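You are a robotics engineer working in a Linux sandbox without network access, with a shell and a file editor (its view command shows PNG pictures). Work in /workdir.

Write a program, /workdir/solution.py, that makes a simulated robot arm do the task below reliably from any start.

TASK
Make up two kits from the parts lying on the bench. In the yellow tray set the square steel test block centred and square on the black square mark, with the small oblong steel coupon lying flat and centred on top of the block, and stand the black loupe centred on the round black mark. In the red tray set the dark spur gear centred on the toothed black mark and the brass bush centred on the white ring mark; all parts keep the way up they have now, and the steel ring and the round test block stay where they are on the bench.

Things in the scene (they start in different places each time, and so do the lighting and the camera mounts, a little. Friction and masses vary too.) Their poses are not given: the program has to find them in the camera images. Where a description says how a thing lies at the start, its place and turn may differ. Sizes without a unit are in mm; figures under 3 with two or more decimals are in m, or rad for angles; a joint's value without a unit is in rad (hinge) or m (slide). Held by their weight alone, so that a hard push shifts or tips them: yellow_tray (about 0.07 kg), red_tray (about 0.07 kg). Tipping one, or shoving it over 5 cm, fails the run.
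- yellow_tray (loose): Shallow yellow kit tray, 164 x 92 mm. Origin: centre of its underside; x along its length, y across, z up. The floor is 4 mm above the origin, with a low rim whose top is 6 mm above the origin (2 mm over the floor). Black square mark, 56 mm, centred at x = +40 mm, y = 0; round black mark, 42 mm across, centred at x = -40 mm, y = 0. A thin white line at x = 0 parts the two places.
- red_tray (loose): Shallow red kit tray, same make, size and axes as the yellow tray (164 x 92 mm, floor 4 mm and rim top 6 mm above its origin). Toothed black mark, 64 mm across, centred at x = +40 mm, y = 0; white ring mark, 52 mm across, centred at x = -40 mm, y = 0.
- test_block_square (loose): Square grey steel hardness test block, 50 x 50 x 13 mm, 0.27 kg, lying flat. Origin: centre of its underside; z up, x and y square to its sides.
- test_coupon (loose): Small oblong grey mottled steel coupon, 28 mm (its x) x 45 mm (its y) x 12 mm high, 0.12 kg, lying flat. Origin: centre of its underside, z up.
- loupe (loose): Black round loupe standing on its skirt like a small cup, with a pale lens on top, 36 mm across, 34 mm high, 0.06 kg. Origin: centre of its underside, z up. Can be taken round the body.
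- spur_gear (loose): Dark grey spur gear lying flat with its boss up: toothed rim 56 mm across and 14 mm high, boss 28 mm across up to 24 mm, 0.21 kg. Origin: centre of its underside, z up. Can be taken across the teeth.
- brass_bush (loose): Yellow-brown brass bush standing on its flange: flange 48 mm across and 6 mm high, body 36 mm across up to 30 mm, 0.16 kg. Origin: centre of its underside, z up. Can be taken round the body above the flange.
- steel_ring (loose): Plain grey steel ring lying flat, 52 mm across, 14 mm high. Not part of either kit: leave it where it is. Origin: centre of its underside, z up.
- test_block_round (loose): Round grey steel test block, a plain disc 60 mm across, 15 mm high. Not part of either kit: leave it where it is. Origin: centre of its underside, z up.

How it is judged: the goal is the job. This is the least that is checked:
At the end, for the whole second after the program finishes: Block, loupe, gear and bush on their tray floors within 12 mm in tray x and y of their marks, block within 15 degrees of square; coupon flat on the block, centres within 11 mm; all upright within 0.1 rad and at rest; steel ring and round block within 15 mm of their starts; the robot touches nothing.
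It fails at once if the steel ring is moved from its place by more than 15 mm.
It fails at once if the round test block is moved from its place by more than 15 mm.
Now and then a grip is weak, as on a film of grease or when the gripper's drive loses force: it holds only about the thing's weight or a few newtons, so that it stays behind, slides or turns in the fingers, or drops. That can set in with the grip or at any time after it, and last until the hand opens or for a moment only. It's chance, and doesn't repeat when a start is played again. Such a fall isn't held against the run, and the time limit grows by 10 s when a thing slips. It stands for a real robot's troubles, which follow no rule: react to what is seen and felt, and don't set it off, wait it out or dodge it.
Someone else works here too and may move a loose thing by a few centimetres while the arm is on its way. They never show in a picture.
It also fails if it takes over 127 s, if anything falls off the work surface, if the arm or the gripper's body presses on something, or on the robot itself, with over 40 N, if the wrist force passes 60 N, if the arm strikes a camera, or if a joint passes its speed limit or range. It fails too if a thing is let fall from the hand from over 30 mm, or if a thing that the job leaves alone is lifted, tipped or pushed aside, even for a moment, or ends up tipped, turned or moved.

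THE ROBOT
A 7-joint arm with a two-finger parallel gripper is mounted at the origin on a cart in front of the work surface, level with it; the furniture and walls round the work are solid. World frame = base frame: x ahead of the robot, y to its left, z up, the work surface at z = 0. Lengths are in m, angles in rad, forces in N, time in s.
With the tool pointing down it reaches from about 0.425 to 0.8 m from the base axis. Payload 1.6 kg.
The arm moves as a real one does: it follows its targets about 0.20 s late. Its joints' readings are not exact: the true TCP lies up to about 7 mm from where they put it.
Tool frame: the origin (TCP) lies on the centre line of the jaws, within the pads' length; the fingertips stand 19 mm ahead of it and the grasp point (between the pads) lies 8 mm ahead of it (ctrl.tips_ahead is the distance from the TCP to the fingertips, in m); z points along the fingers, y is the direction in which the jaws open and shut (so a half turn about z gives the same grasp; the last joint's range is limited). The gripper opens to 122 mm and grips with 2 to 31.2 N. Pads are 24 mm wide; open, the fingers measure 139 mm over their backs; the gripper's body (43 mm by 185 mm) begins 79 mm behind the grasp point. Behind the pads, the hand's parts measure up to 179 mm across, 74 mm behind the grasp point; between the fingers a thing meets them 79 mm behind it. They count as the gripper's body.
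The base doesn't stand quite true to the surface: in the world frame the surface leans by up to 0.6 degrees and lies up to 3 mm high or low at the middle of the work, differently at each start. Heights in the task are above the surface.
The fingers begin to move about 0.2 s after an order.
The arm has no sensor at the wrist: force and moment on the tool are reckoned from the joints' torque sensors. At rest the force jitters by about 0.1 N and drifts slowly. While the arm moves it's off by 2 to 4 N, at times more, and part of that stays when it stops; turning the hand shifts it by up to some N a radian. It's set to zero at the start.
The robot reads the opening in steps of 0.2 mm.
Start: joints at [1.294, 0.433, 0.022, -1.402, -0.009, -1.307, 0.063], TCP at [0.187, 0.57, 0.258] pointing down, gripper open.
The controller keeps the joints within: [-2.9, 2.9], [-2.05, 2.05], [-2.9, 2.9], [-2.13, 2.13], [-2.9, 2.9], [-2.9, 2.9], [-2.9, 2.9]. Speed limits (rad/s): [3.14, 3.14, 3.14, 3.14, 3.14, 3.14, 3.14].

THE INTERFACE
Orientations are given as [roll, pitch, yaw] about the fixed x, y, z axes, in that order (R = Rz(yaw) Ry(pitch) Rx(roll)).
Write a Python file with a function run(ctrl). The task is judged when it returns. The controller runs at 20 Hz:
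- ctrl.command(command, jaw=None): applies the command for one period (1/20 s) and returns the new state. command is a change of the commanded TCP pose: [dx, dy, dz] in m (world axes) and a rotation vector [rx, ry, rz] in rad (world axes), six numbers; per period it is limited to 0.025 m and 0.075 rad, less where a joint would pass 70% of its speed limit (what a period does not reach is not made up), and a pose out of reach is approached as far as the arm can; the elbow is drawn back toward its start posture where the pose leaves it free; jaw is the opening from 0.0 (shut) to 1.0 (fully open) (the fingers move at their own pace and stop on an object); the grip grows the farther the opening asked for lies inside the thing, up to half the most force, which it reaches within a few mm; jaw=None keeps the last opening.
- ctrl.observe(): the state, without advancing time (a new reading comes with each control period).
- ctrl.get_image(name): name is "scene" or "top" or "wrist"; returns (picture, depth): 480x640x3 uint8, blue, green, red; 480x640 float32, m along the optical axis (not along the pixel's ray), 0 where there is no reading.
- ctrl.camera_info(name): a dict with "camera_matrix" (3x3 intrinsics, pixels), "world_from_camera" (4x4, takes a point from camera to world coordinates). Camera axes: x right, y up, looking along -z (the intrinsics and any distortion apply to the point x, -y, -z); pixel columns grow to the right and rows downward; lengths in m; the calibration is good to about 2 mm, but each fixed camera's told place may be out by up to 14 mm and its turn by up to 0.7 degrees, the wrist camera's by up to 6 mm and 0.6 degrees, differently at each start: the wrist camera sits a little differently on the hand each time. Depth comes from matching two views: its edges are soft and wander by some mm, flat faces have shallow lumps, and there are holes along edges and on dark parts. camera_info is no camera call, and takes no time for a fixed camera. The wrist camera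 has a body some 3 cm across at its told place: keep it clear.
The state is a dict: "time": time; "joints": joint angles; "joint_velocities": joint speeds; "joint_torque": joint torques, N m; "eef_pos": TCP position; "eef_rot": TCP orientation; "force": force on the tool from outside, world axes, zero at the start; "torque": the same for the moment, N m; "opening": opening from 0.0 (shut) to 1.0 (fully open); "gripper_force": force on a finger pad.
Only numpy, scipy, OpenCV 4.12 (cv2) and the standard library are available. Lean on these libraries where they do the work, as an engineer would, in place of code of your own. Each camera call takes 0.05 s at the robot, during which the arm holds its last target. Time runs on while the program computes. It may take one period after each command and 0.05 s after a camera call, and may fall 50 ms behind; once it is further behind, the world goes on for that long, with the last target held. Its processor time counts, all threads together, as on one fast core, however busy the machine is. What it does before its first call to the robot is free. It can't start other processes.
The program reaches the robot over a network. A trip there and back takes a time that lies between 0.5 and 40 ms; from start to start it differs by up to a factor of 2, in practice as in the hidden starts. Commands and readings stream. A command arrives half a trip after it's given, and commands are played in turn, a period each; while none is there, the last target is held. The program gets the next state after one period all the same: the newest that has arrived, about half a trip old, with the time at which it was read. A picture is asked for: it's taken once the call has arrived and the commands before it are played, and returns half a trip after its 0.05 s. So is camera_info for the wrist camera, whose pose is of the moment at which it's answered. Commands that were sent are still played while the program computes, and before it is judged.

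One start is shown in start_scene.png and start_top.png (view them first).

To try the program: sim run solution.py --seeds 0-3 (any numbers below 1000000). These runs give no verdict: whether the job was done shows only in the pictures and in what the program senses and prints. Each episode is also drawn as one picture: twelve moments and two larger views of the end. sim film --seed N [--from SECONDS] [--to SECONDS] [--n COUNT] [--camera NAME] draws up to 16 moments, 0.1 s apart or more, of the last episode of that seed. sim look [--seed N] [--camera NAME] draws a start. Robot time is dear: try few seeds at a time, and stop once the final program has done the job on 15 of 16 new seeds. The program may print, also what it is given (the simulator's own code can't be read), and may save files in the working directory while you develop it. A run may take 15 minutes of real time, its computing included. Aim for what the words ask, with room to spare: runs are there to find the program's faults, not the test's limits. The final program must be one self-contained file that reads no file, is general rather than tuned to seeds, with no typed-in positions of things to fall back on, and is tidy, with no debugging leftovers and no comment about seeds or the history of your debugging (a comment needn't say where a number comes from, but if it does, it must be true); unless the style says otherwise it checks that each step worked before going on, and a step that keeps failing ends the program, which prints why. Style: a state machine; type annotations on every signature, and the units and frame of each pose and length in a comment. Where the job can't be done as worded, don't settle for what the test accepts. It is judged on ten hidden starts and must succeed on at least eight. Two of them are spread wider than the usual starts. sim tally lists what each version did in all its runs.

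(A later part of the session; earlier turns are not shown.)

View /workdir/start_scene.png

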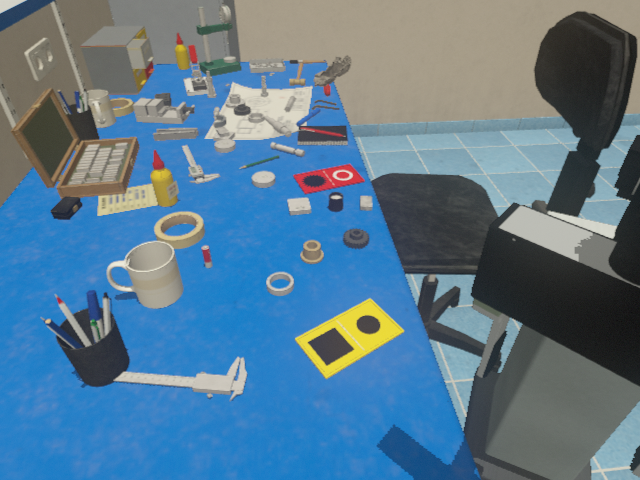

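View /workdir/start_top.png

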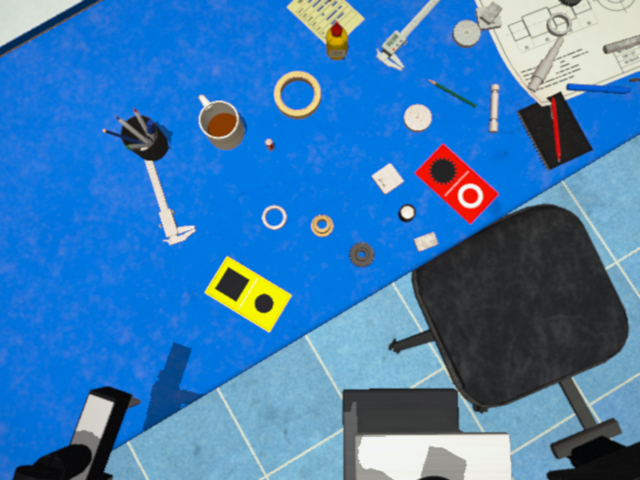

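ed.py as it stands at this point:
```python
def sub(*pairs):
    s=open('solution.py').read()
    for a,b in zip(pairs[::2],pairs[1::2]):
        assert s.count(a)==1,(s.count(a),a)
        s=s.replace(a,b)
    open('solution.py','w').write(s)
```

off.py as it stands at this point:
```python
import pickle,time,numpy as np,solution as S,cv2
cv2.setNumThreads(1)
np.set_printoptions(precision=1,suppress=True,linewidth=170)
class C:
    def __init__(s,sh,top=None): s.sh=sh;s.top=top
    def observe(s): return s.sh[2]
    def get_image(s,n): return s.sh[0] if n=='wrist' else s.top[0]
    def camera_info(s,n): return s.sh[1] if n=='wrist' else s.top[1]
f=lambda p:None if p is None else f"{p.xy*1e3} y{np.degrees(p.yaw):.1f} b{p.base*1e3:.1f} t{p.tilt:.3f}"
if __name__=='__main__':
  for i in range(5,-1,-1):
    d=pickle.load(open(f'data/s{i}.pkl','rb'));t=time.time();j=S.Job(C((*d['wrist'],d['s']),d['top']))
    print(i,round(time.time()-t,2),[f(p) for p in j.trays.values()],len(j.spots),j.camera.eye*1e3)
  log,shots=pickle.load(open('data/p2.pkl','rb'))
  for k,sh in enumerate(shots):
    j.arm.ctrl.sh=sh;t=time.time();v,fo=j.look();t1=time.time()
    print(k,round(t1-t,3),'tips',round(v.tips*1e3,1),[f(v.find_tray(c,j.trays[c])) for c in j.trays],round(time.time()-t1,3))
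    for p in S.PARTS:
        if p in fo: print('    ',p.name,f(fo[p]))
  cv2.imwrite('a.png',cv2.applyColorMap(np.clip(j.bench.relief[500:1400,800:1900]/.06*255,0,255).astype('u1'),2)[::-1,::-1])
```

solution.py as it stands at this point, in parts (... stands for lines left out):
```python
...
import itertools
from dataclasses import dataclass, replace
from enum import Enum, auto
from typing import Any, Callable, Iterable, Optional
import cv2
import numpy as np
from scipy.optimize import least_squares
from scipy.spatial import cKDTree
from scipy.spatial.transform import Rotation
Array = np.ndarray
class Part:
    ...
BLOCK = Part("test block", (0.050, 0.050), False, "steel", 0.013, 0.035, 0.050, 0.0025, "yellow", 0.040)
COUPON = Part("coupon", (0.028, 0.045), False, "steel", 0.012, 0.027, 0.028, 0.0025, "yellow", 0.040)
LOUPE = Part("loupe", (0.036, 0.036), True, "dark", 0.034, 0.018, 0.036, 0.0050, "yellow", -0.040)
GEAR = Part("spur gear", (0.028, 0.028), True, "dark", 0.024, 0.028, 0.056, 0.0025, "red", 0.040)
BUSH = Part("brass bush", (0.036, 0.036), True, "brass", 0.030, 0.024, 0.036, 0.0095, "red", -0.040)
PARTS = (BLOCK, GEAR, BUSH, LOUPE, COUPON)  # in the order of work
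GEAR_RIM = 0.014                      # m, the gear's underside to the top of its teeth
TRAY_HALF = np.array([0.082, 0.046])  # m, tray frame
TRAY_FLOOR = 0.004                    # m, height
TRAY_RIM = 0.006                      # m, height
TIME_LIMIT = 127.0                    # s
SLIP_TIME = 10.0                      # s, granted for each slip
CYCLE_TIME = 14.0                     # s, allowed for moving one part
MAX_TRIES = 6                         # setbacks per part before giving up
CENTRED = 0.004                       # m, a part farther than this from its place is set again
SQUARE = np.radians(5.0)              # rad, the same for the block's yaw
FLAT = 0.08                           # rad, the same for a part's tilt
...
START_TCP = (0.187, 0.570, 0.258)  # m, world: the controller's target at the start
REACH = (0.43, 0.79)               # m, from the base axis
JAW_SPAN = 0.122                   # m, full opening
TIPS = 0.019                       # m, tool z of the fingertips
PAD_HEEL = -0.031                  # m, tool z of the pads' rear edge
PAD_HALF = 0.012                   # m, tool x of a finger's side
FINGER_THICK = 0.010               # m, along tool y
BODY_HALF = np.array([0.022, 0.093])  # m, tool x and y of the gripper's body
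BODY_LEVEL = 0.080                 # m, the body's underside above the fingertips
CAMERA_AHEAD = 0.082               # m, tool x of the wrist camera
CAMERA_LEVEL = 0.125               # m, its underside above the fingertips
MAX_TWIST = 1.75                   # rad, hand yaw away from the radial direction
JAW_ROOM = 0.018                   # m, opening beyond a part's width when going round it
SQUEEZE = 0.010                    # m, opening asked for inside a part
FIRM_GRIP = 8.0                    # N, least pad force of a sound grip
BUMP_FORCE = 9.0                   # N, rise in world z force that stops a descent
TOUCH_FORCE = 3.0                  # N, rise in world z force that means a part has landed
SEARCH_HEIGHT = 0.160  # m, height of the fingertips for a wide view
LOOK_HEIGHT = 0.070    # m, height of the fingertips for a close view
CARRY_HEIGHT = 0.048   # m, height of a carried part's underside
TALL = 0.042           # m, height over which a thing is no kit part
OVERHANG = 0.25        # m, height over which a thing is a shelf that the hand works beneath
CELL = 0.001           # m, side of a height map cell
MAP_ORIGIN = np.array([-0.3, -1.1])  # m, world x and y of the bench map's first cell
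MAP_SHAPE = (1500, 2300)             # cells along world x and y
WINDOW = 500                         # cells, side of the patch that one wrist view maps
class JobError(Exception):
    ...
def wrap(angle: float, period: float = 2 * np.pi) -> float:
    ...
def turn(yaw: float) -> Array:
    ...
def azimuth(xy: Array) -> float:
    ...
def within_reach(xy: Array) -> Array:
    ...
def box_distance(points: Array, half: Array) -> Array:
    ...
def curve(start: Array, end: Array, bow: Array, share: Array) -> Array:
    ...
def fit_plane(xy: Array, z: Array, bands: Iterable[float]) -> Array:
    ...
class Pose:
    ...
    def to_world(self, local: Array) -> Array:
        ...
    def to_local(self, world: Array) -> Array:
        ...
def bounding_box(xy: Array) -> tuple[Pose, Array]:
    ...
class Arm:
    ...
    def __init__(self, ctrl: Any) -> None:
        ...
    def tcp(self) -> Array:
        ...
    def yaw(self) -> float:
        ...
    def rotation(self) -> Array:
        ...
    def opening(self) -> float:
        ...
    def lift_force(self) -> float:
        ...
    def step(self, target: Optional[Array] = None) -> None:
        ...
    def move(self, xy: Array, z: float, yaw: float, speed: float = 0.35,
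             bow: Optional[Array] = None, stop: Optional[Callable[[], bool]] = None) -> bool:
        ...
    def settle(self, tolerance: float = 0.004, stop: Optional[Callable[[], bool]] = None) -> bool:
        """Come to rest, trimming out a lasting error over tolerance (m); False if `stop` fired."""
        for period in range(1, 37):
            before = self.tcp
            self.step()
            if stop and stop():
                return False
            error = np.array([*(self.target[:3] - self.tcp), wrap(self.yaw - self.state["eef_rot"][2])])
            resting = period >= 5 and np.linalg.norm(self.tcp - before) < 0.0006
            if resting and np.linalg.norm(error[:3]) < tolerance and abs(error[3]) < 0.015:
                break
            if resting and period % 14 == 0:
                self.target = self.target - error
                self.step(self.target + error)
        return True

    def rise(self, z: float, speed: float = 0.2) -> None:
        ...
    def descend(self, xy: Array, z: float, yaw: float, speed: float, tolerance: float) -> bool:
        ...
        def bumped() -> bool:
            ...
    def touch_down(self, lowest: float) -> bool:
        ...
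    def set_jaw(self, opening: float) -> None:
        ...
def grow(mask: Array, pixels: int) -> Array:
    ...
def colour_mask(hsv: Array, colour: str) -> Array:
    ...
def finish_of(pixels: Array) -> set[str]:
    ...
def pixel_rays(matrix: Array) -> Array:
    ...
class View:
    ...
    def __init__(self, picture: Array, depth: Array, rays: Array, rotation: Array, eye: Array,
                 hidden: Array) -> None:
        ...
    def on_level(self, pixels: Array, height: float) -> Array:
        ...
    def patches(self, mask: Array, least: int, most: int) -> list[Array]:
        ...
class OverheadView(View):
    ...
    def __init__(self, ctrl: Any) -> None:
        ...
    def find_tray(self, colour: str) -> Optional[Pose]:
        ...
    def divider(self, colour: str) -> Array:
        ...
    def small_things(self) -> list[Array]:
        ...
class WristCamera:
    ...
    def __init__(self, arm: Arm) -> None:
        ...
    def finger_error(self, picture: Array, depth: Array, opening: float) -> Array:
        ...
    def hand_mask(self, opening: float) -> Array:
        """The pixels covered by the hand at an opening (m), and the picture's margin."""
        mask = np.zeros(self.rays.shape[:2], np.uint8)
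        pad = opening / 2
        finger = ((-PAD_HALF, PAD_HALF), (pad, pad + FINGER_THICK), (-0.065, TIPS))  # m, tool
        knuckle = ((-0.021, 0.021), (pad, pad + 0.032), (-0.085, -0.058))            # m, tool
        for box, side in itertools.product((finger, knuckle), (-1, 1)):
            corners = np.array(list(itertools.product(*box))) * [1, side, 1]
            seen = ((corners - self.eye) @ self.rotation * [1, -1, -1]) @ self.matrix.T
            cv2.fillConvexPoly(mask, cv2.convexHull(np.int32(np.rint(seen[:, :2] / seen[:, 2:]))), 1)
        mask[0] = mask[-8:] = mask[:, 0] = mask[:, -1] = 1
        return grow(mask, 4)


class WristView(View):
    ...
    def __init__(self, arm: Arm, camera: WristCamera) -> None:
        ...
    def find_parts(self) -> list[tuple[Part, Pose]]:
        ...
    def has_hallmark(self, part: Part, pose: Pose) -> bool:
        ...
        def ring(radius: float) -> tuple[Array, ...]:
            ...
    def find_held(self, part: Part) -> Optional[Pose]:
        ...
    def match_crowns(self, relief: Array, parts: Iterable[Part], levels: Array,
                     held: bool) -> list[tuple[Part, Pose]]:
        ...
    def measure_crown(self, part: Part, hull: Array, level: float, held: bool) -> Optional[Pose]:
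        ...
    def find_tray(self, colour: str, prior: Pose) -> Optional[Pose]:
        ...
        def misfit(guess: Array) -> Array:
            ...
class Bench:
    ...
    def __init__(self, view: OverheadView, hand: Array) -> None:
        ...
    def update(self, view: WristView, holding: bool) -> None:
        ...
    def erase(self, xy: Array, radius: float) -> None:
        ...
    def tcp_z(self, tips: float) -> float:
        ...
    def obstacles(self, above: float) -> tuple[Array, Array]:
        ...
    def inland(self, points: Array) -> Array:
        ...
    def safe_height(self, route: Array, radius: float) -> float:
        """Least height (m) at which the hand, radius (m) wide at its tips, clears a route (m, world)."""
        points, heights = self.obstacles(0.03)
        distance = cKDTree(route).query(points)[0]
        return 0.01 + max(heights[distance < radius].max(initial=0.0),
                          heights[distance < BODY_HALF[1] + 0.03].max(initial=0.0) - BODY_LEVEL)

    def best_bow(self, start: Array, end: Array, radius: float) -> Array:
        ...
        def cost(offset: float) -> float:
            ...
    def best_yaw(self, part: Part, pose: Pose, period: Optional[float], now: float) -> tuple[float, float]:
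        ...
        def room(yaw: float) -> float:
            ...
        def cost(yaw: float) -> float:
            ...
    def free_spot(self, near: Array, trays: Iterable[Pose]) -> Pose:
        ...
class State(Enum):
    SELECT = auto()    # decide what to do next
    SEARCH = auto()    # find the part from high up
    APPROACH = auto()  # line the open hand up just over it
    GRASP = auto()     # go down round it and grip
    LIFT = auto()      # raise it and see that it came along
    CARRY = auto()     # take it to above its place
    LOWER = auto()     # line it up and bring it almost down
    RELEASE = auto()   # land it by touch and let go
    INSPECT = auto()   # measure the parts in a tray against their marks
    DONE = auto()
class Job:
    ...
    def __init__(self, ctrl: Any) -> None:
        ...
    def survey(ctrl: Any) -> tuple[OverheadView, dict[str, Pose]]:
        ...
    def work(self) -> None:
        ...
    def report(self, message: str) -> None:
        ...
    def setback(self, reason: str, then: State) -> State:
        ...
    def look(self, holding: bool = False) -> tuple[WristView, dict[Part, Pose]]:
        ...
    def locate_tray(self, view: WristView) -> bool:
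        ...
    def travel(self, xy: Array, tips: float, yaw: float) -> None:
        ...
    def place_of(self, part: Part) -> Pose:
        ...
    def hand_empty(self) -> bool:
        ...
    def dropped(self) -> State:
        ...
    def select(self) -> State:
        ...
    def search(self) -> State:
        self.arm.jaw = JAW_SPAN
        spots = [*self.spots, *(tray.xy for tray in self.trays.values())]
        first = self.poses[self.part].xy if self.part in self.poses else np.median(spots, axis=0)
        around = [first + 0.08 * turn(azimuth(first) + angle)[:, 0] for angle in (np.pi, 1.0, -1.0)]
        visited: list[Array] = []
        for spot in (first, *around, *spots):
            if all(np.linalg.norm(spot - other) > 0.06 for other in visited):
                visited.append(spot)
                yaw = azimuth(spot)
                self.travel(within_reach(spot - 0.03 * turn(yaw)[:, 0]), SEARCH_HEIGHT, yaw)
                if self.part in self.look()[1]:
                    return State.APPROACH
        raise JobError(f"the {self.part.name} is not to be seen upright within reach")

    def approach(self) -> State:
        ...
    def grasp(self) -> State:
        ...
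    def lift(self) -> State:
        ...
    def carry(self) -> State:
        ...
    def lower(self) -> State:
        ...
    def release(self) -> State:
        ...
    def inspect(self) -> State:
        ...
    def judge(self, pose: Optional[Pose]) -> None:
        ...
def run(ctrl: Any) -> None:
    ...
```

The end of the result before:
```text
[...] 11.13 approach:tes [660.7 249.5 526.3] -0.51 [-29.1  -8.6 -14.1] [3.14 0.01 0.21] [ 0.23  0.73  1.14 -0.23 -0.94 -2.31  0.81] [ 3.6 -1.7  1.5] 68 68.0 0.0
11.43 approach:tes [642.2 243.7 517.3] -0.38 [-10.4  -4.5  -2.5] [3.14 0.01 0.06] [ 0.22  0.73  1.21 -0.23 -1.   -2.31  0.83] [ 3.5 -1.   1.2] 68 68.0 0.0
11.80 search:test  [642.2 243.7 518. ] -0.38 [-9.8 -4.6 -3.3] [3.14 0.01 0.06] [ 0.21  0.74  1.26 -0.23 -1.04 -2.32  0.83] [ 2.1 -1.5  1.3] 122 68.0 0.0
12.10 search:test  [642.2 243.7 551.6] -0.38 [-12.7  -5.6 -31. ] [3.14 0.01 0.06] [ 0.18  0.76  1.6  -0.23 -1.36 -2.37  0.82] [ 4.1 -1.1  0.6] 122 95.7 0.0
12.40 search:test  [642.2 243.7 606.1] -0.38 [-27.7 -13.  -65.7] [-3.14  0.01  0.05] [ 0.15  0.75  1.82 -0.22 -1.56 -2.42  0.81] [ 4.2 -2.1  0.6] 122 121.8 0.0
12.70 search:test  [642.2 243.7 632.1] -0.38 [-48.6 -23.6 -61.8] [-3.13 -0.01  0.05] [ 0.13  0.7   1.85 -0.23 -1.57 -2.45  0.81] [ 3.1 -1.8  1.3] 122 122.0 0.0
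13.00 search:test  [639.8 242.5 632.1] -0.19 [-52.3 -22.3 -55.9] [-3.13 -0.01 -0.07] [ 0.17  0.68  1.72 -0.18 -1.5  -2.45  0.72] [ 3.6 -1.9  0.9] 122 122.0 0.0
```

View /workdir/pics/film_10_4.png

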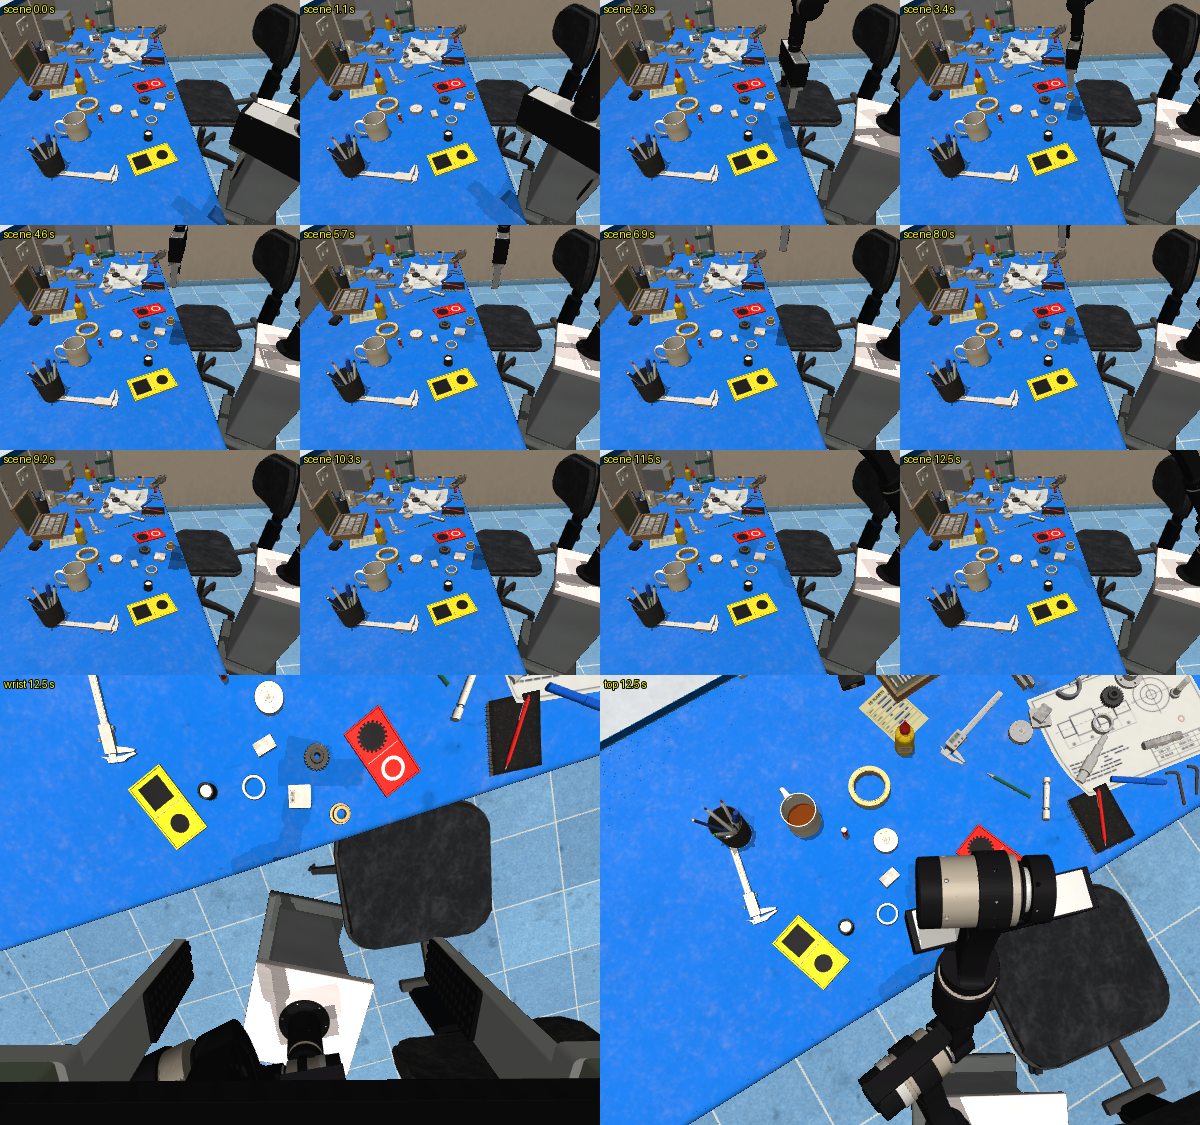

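```bash
cd /workdir; python3 - <<'E'
from ed import sub
sub('''        for box, side in itertools.product((finger, knuckle), (-1, 1)):''',
'''        body = ((0.0, BODY_HALF[0] + 0.002), (0.0, BODY_HALF[1]), (-0.095, -0.076))  # m, tool
        for box, side in itertools.product((finger, knuckle, body), (-1, 1)):''',
'''        return 0.01 + max(heights[distance < radius].max(initial=0.0),
                          heights[distance < BODY_HALF[1] + 0.03].max(initial=0.0) - BODY_LEVEL)
''','''        highest = max(heights[distance < radius].max(initial=0.0),
                      heights[distance < BODY_HALF[1] + 0.03].max(initial=0.0) - BODY_LEVEL)
        if highest > OVERHANG:
            raise JobError("something too high to pass over is in the way")
        return float(highest + 0.01)
''',
'''        for period in range(1, 37):
''','''        free = np.array(self.state["force"])
        for period in range(1, 37):
''',
'if resting and period % 14 == 0:','if resting and period % 14 == 0 and np.linalg.norm(self.state["force"] - free) < BUMP_FORCE:')
E
cat > rep.py <<'E'
import sys;from off import *
def load(n):
    log,shots,info=pickle.load(open(f'data/r{n}.pkl','rb'))
    w=[s for s in shots if s[1]=='wrist'];top=[s for s in shots if s[1]=='top'][0]
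    j=S.Job(C((w[0][2],*info['wrist']),(top[2],info['top'][0])));return j,w[3:]
if __name__=='__main__':
    j,w=load(sys.argv[1]);a,b=map(float,sys.argv[2:4]);print(j.camera.eye*1e3);o=[]
    for tag,_,im,s in w:
        if not a<=s['time']<=b: continue
        j.arm.ctrl.sh=(im,None,s);hold=tag[:4] in('lift','lowe');v,fo=j.look(hold)
        near=np.zeros((500,500),bool);i,k=np.int32((v.tcp[:2]-v.origin)*1e3);near[i-100:i+100,k-100:k+100]=1
        part=[p for p in S.PARTS if p.name==tag.split(':')[1]][0]
        j.part=part;ok=j.locate_tray(v)
        print(f"{s['time']:.1f}",tag,v.tcp*1e3,f'tips {v.tips*1e3:.1f} max {v.relief[near&~v.cut].max()*1e3:.0f} tray',f(j.trays[part.tray]) if ok else None)
        if hold: print('     held',f(v.find_held(part)))
        else: print('     ',[p.name[-4:]+' '+f(q) for p,q in fo.items() if p is part or len(sys.argv)>4],[p.name[-4:] for p in fo])
        p=v.picture.copy();p[S.grow(~v.valid,1)&v.valid]=(0,255,0)
        cv2.putText(p,f"{s['time']:.1f} {tag}",(5,20),0,.7,(255,255,255),2)
        o.append(np.hstack([p,cv2.applyColorMap(np.clip(v.relief[10:490,90:410]/.09*255,0,255).astype('u1'),2)[::-1,::-1]]))
    o=o[:8]
    if len(o)%2:o.append(o[0]*0)
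    cv2.imwrite('a.png',np.vstack([np.hstack(o[i:i+2]) for i in range(0,len(o),2)]))
E
python3 rep.py 38757 0 8 a; python3 rep.py 37013 0 7 a; python3 rep.py 35699 0 6 a
```

View /workdir/a.png

```text
[  82.6   -4.8 -136.1]
3.4 search:test block [529.1 121.7 178.6] tips 155.5 max 30 tray [481.2 424.6] y408.6 b0.0 t0.000
      ['lock [573.1 139.8] y15.1 b-0.1 t0.004', 'gear [661.5 122.5] y90.0 b-0.5 t0.004', 'bush [558.   42.5] y63.4 b-0.4 t0.013', 'oupe [537.7 338.1] y4.8 b-1.0 t0.037'] ['lock', 'gear', 'bush', 'oupe']
5.4 search:test block [451.7 104.7 294.1] tips 269.8 max 30 tray [481.8 424.2] y409.3 b0.0 t0.000
      ['lock [572.4 140.5] y104.0 b-0.2 t0.009', 'oupe [538. 339.] y180.0 b-2.4 t0.078', 'bush [557.  43.] y90.0 b-0.7 t0.010'] ['lock', 'oupe', 'bush']
7.6 approach:test block [571.8 140.7 410.3] tips 386.5 max 30 tray None
      ['lock [573.8 139.9] y106.5 b-0.6 t0.006', 'upon [657.2 235.2] y42.0 b-0.6 t0.021', 'gear [661.  121.5] y45.0 b-1.8 t0.079', 'bush [557.5  41. ] y45.0 b-1.8 t0.010'] ['lock', 'upon', 'gear', 'bush']
[  83.2   -5.1 -129.3]
3.9 search:test block [534.6  -5.8 178.3] tips 162.0 max 13 tray [672.3 -47.5] y422.0 b0.0 t0.000
      ['upon [569.9  -4.9] y97.5 b-0.1 t0.006', 'lock [655.2 139.7] y118.3 b-0.2 t0.006', 'bush [515. 176.] y45.0 b-0.3 t0.006', 'oupe [421.7 230.3] y14.0 b-1.3 t0.036'] ['upon', 'lock', 'bush', 'oupe']
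6.1 approach:test block [654.7 140.1 285.9] tips 267.1 max 21 tray [669.6 -48.6] y422.2 b0.0 t0.000
      ['lock [654.5 139.9] y29.7 b-0.3 t0.013', 'gear [606.3 253.4] y26.6 b-0.8 t0.011'] ['lock', 'gear']
[  79.5   -6.2 -134.2]
3.2 search:test block [530.9 152.5 178.6] tips 159.8 max 30 tray [633.9  45.9] y413.8 b0.0 t0.000
      ['gear [574.7 300. ] y36.9 b-0.5 t0.010', 'bush [475. 201.] y90.0 b-0.5 t0.003', 'upon [554.2 129.4] y63.4 b-0.2 t0.005'] ['gear', 'bush', 'upon']
5.5 search:test block [454.3 131.4 294.2] tips 274.6 max 31 tray [635.9  45.1] y413.2 b0.0 t0.000
      ['upon [554.1 127.7] y63.4 b-0.3 t0.014', 'gear [574.5 299. ] y90.0 b-0.8 t0.019', 'bush [475.4 200. ] y141.3 b-0.7 t0.022'] ['upon', 'gear', 'bush']
```

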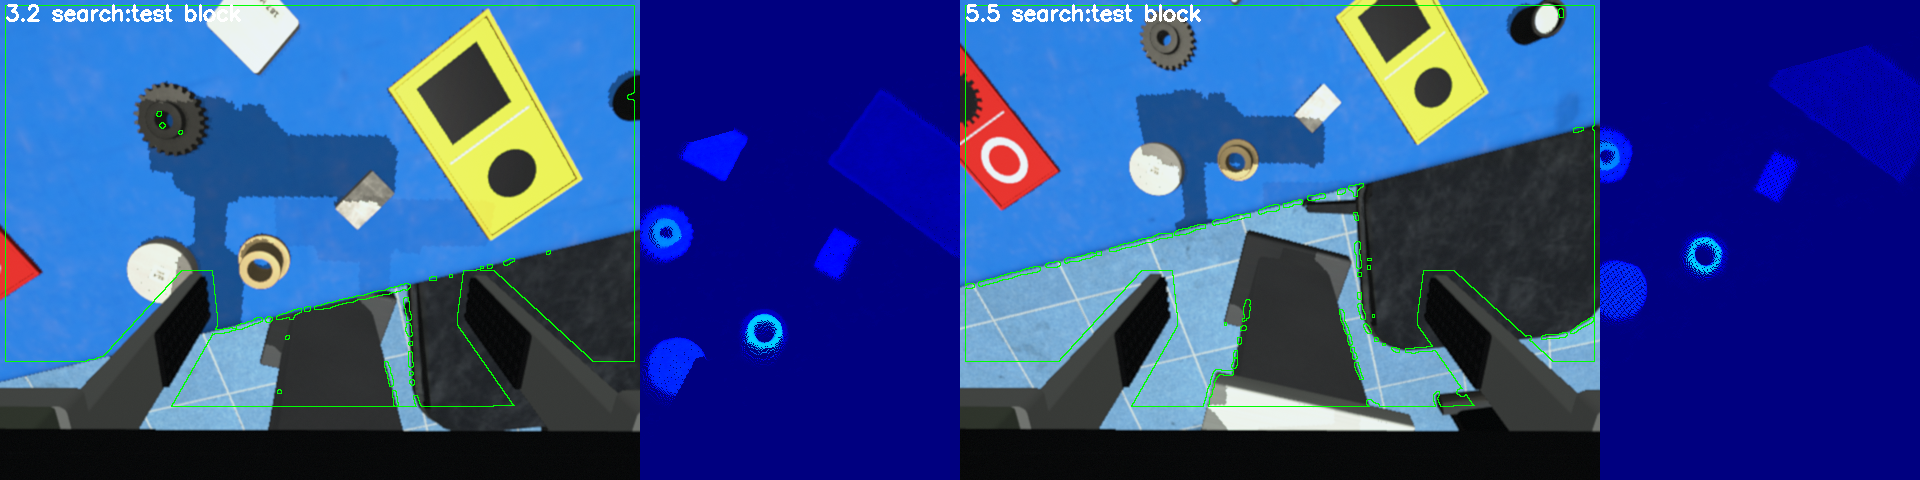

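```bash
cd /workdir; python3 - <<'E'
from ed import sub
s=open('solution.py').read()
a=s.index("        spots = [*self.spots, *(tray");b=s.index('        raise JobError(f"the {self.part.name} is not to be seen')
sub(s[a:b],'''        spots = [*self.spots, *(tray.xy for tray in self.trays.values())]  # m, world
        if self.part in self.poses:
            last = self.poses[self.part].xy
            stops = [last, *(last + 0.07 * turn(azimuth(last) + angle)[:, 0] for angle in (np.pi, 1.2, -1.2))]
        else:
            stops = [np.median(spots, axis=0)]
        for spot in sorted(spots, key=lambda xy: np.linalg.norm(xy - stops[0])):
            if np.linalg.norm(spot - np.array(stops), axis=1).min() > 0.1:
                stops.append(spot)
        for stop in stops:
            yaw = azimuth(stop)
            self.travel(within_reach(stop - 0.015 * turn(yaw)[:, 0]), SEARCH_HEIGHT, yaw)
            if self.part in self.look()[1]:
                return State.APPROACH
''')
E
cat solution.py tail.py > dev.py; sim run dev.py --seeds 4-5
```

```text
seed 4: stopped at 86.37 s: the program stopped with an error, or used up its computing time (86.37 s, 0.47 s of it while the program computed)
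  peaks (forces smoothed over 0.04 s; joint_speed as a share of its limit): {'wrist_N': 12.41, 'joint_speed': 0.32}
  printed:
    Traceback (most recent call last):
      File "/workdir/dev.py", line 989, in run
        _p.dump((c.log,c.shots,c.info),open(n,'wb'))
        ~~~~~~~^^^^^^^^^^^^^^^^^^^^^^^^^^^^^^^^^^^^^
    OSError: [Errno 27] File too large
      15.1 s  test block: in place, 0.7 mm off centre, skew 0.7 deg, tilt 0.00 rad
      22.9 s  spur gear: its tray is not where it was last seen
      27.9 s  spur gear: in place, 0.7 mm off centre, skew 0.0 deg, tilt 0.01 rad
      39.5 s  brass bush: in place, 0.4 mm off centre, skew 0.0 deg, tilt 0.01 rad
      49.8 s  loupe: slipped out of the fingers
      58.1 s  loupe: turned in the fingers
      62.0 s  loupe: in place, 0.8 mm off centre, skew 0.0 deg, tilt 0.01 rad
      64.8 s  coupon: moved while the hand came down
      68.4 s  coupon: poor grip, 45.0 mm at 15.6 N
      72.2 s  coupon: poor grip, 45.0 mm at 15.6 N
      76.0 s  coupon: poor grip, 45.0 mm at 15.6 N
      79.7 s  coupon: poor grip, 45.0 mm at 15.6 N
      83.4 s  coupon: poor grip, 45.0 mm at 15.6 N
      86.3 s  coupon: the fingers met something on the way down
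    Stopped: the coupon keeps failing: the fingers met something on the way down
    data/r38757.pkl
seed 5: ran (31.88 s, 0.78 s of it while the program computed)
  peaks (forces smoothed over 0.04 s; joint_speed as a share of its limit): {'wrist_N': 7.59, 'joint_speed': 0.35}
  printed:
      15.5 s  test block: in place, 0.7 mm off centre, skew 1.0 deg, tilt 0.00 rad
      28.4 s  spur gear: its tray is not to be seen
      30.5 s  spur gear: its tray is not to be seen
    Stopped: something too high to pass over is in the way
    data/r35699.pkl
seed 4 drawn, picture: /workdir/pics/film_12_4.png
seed 5 drawn, picture: /workdir/pics/film_12_5.png
2 run
```

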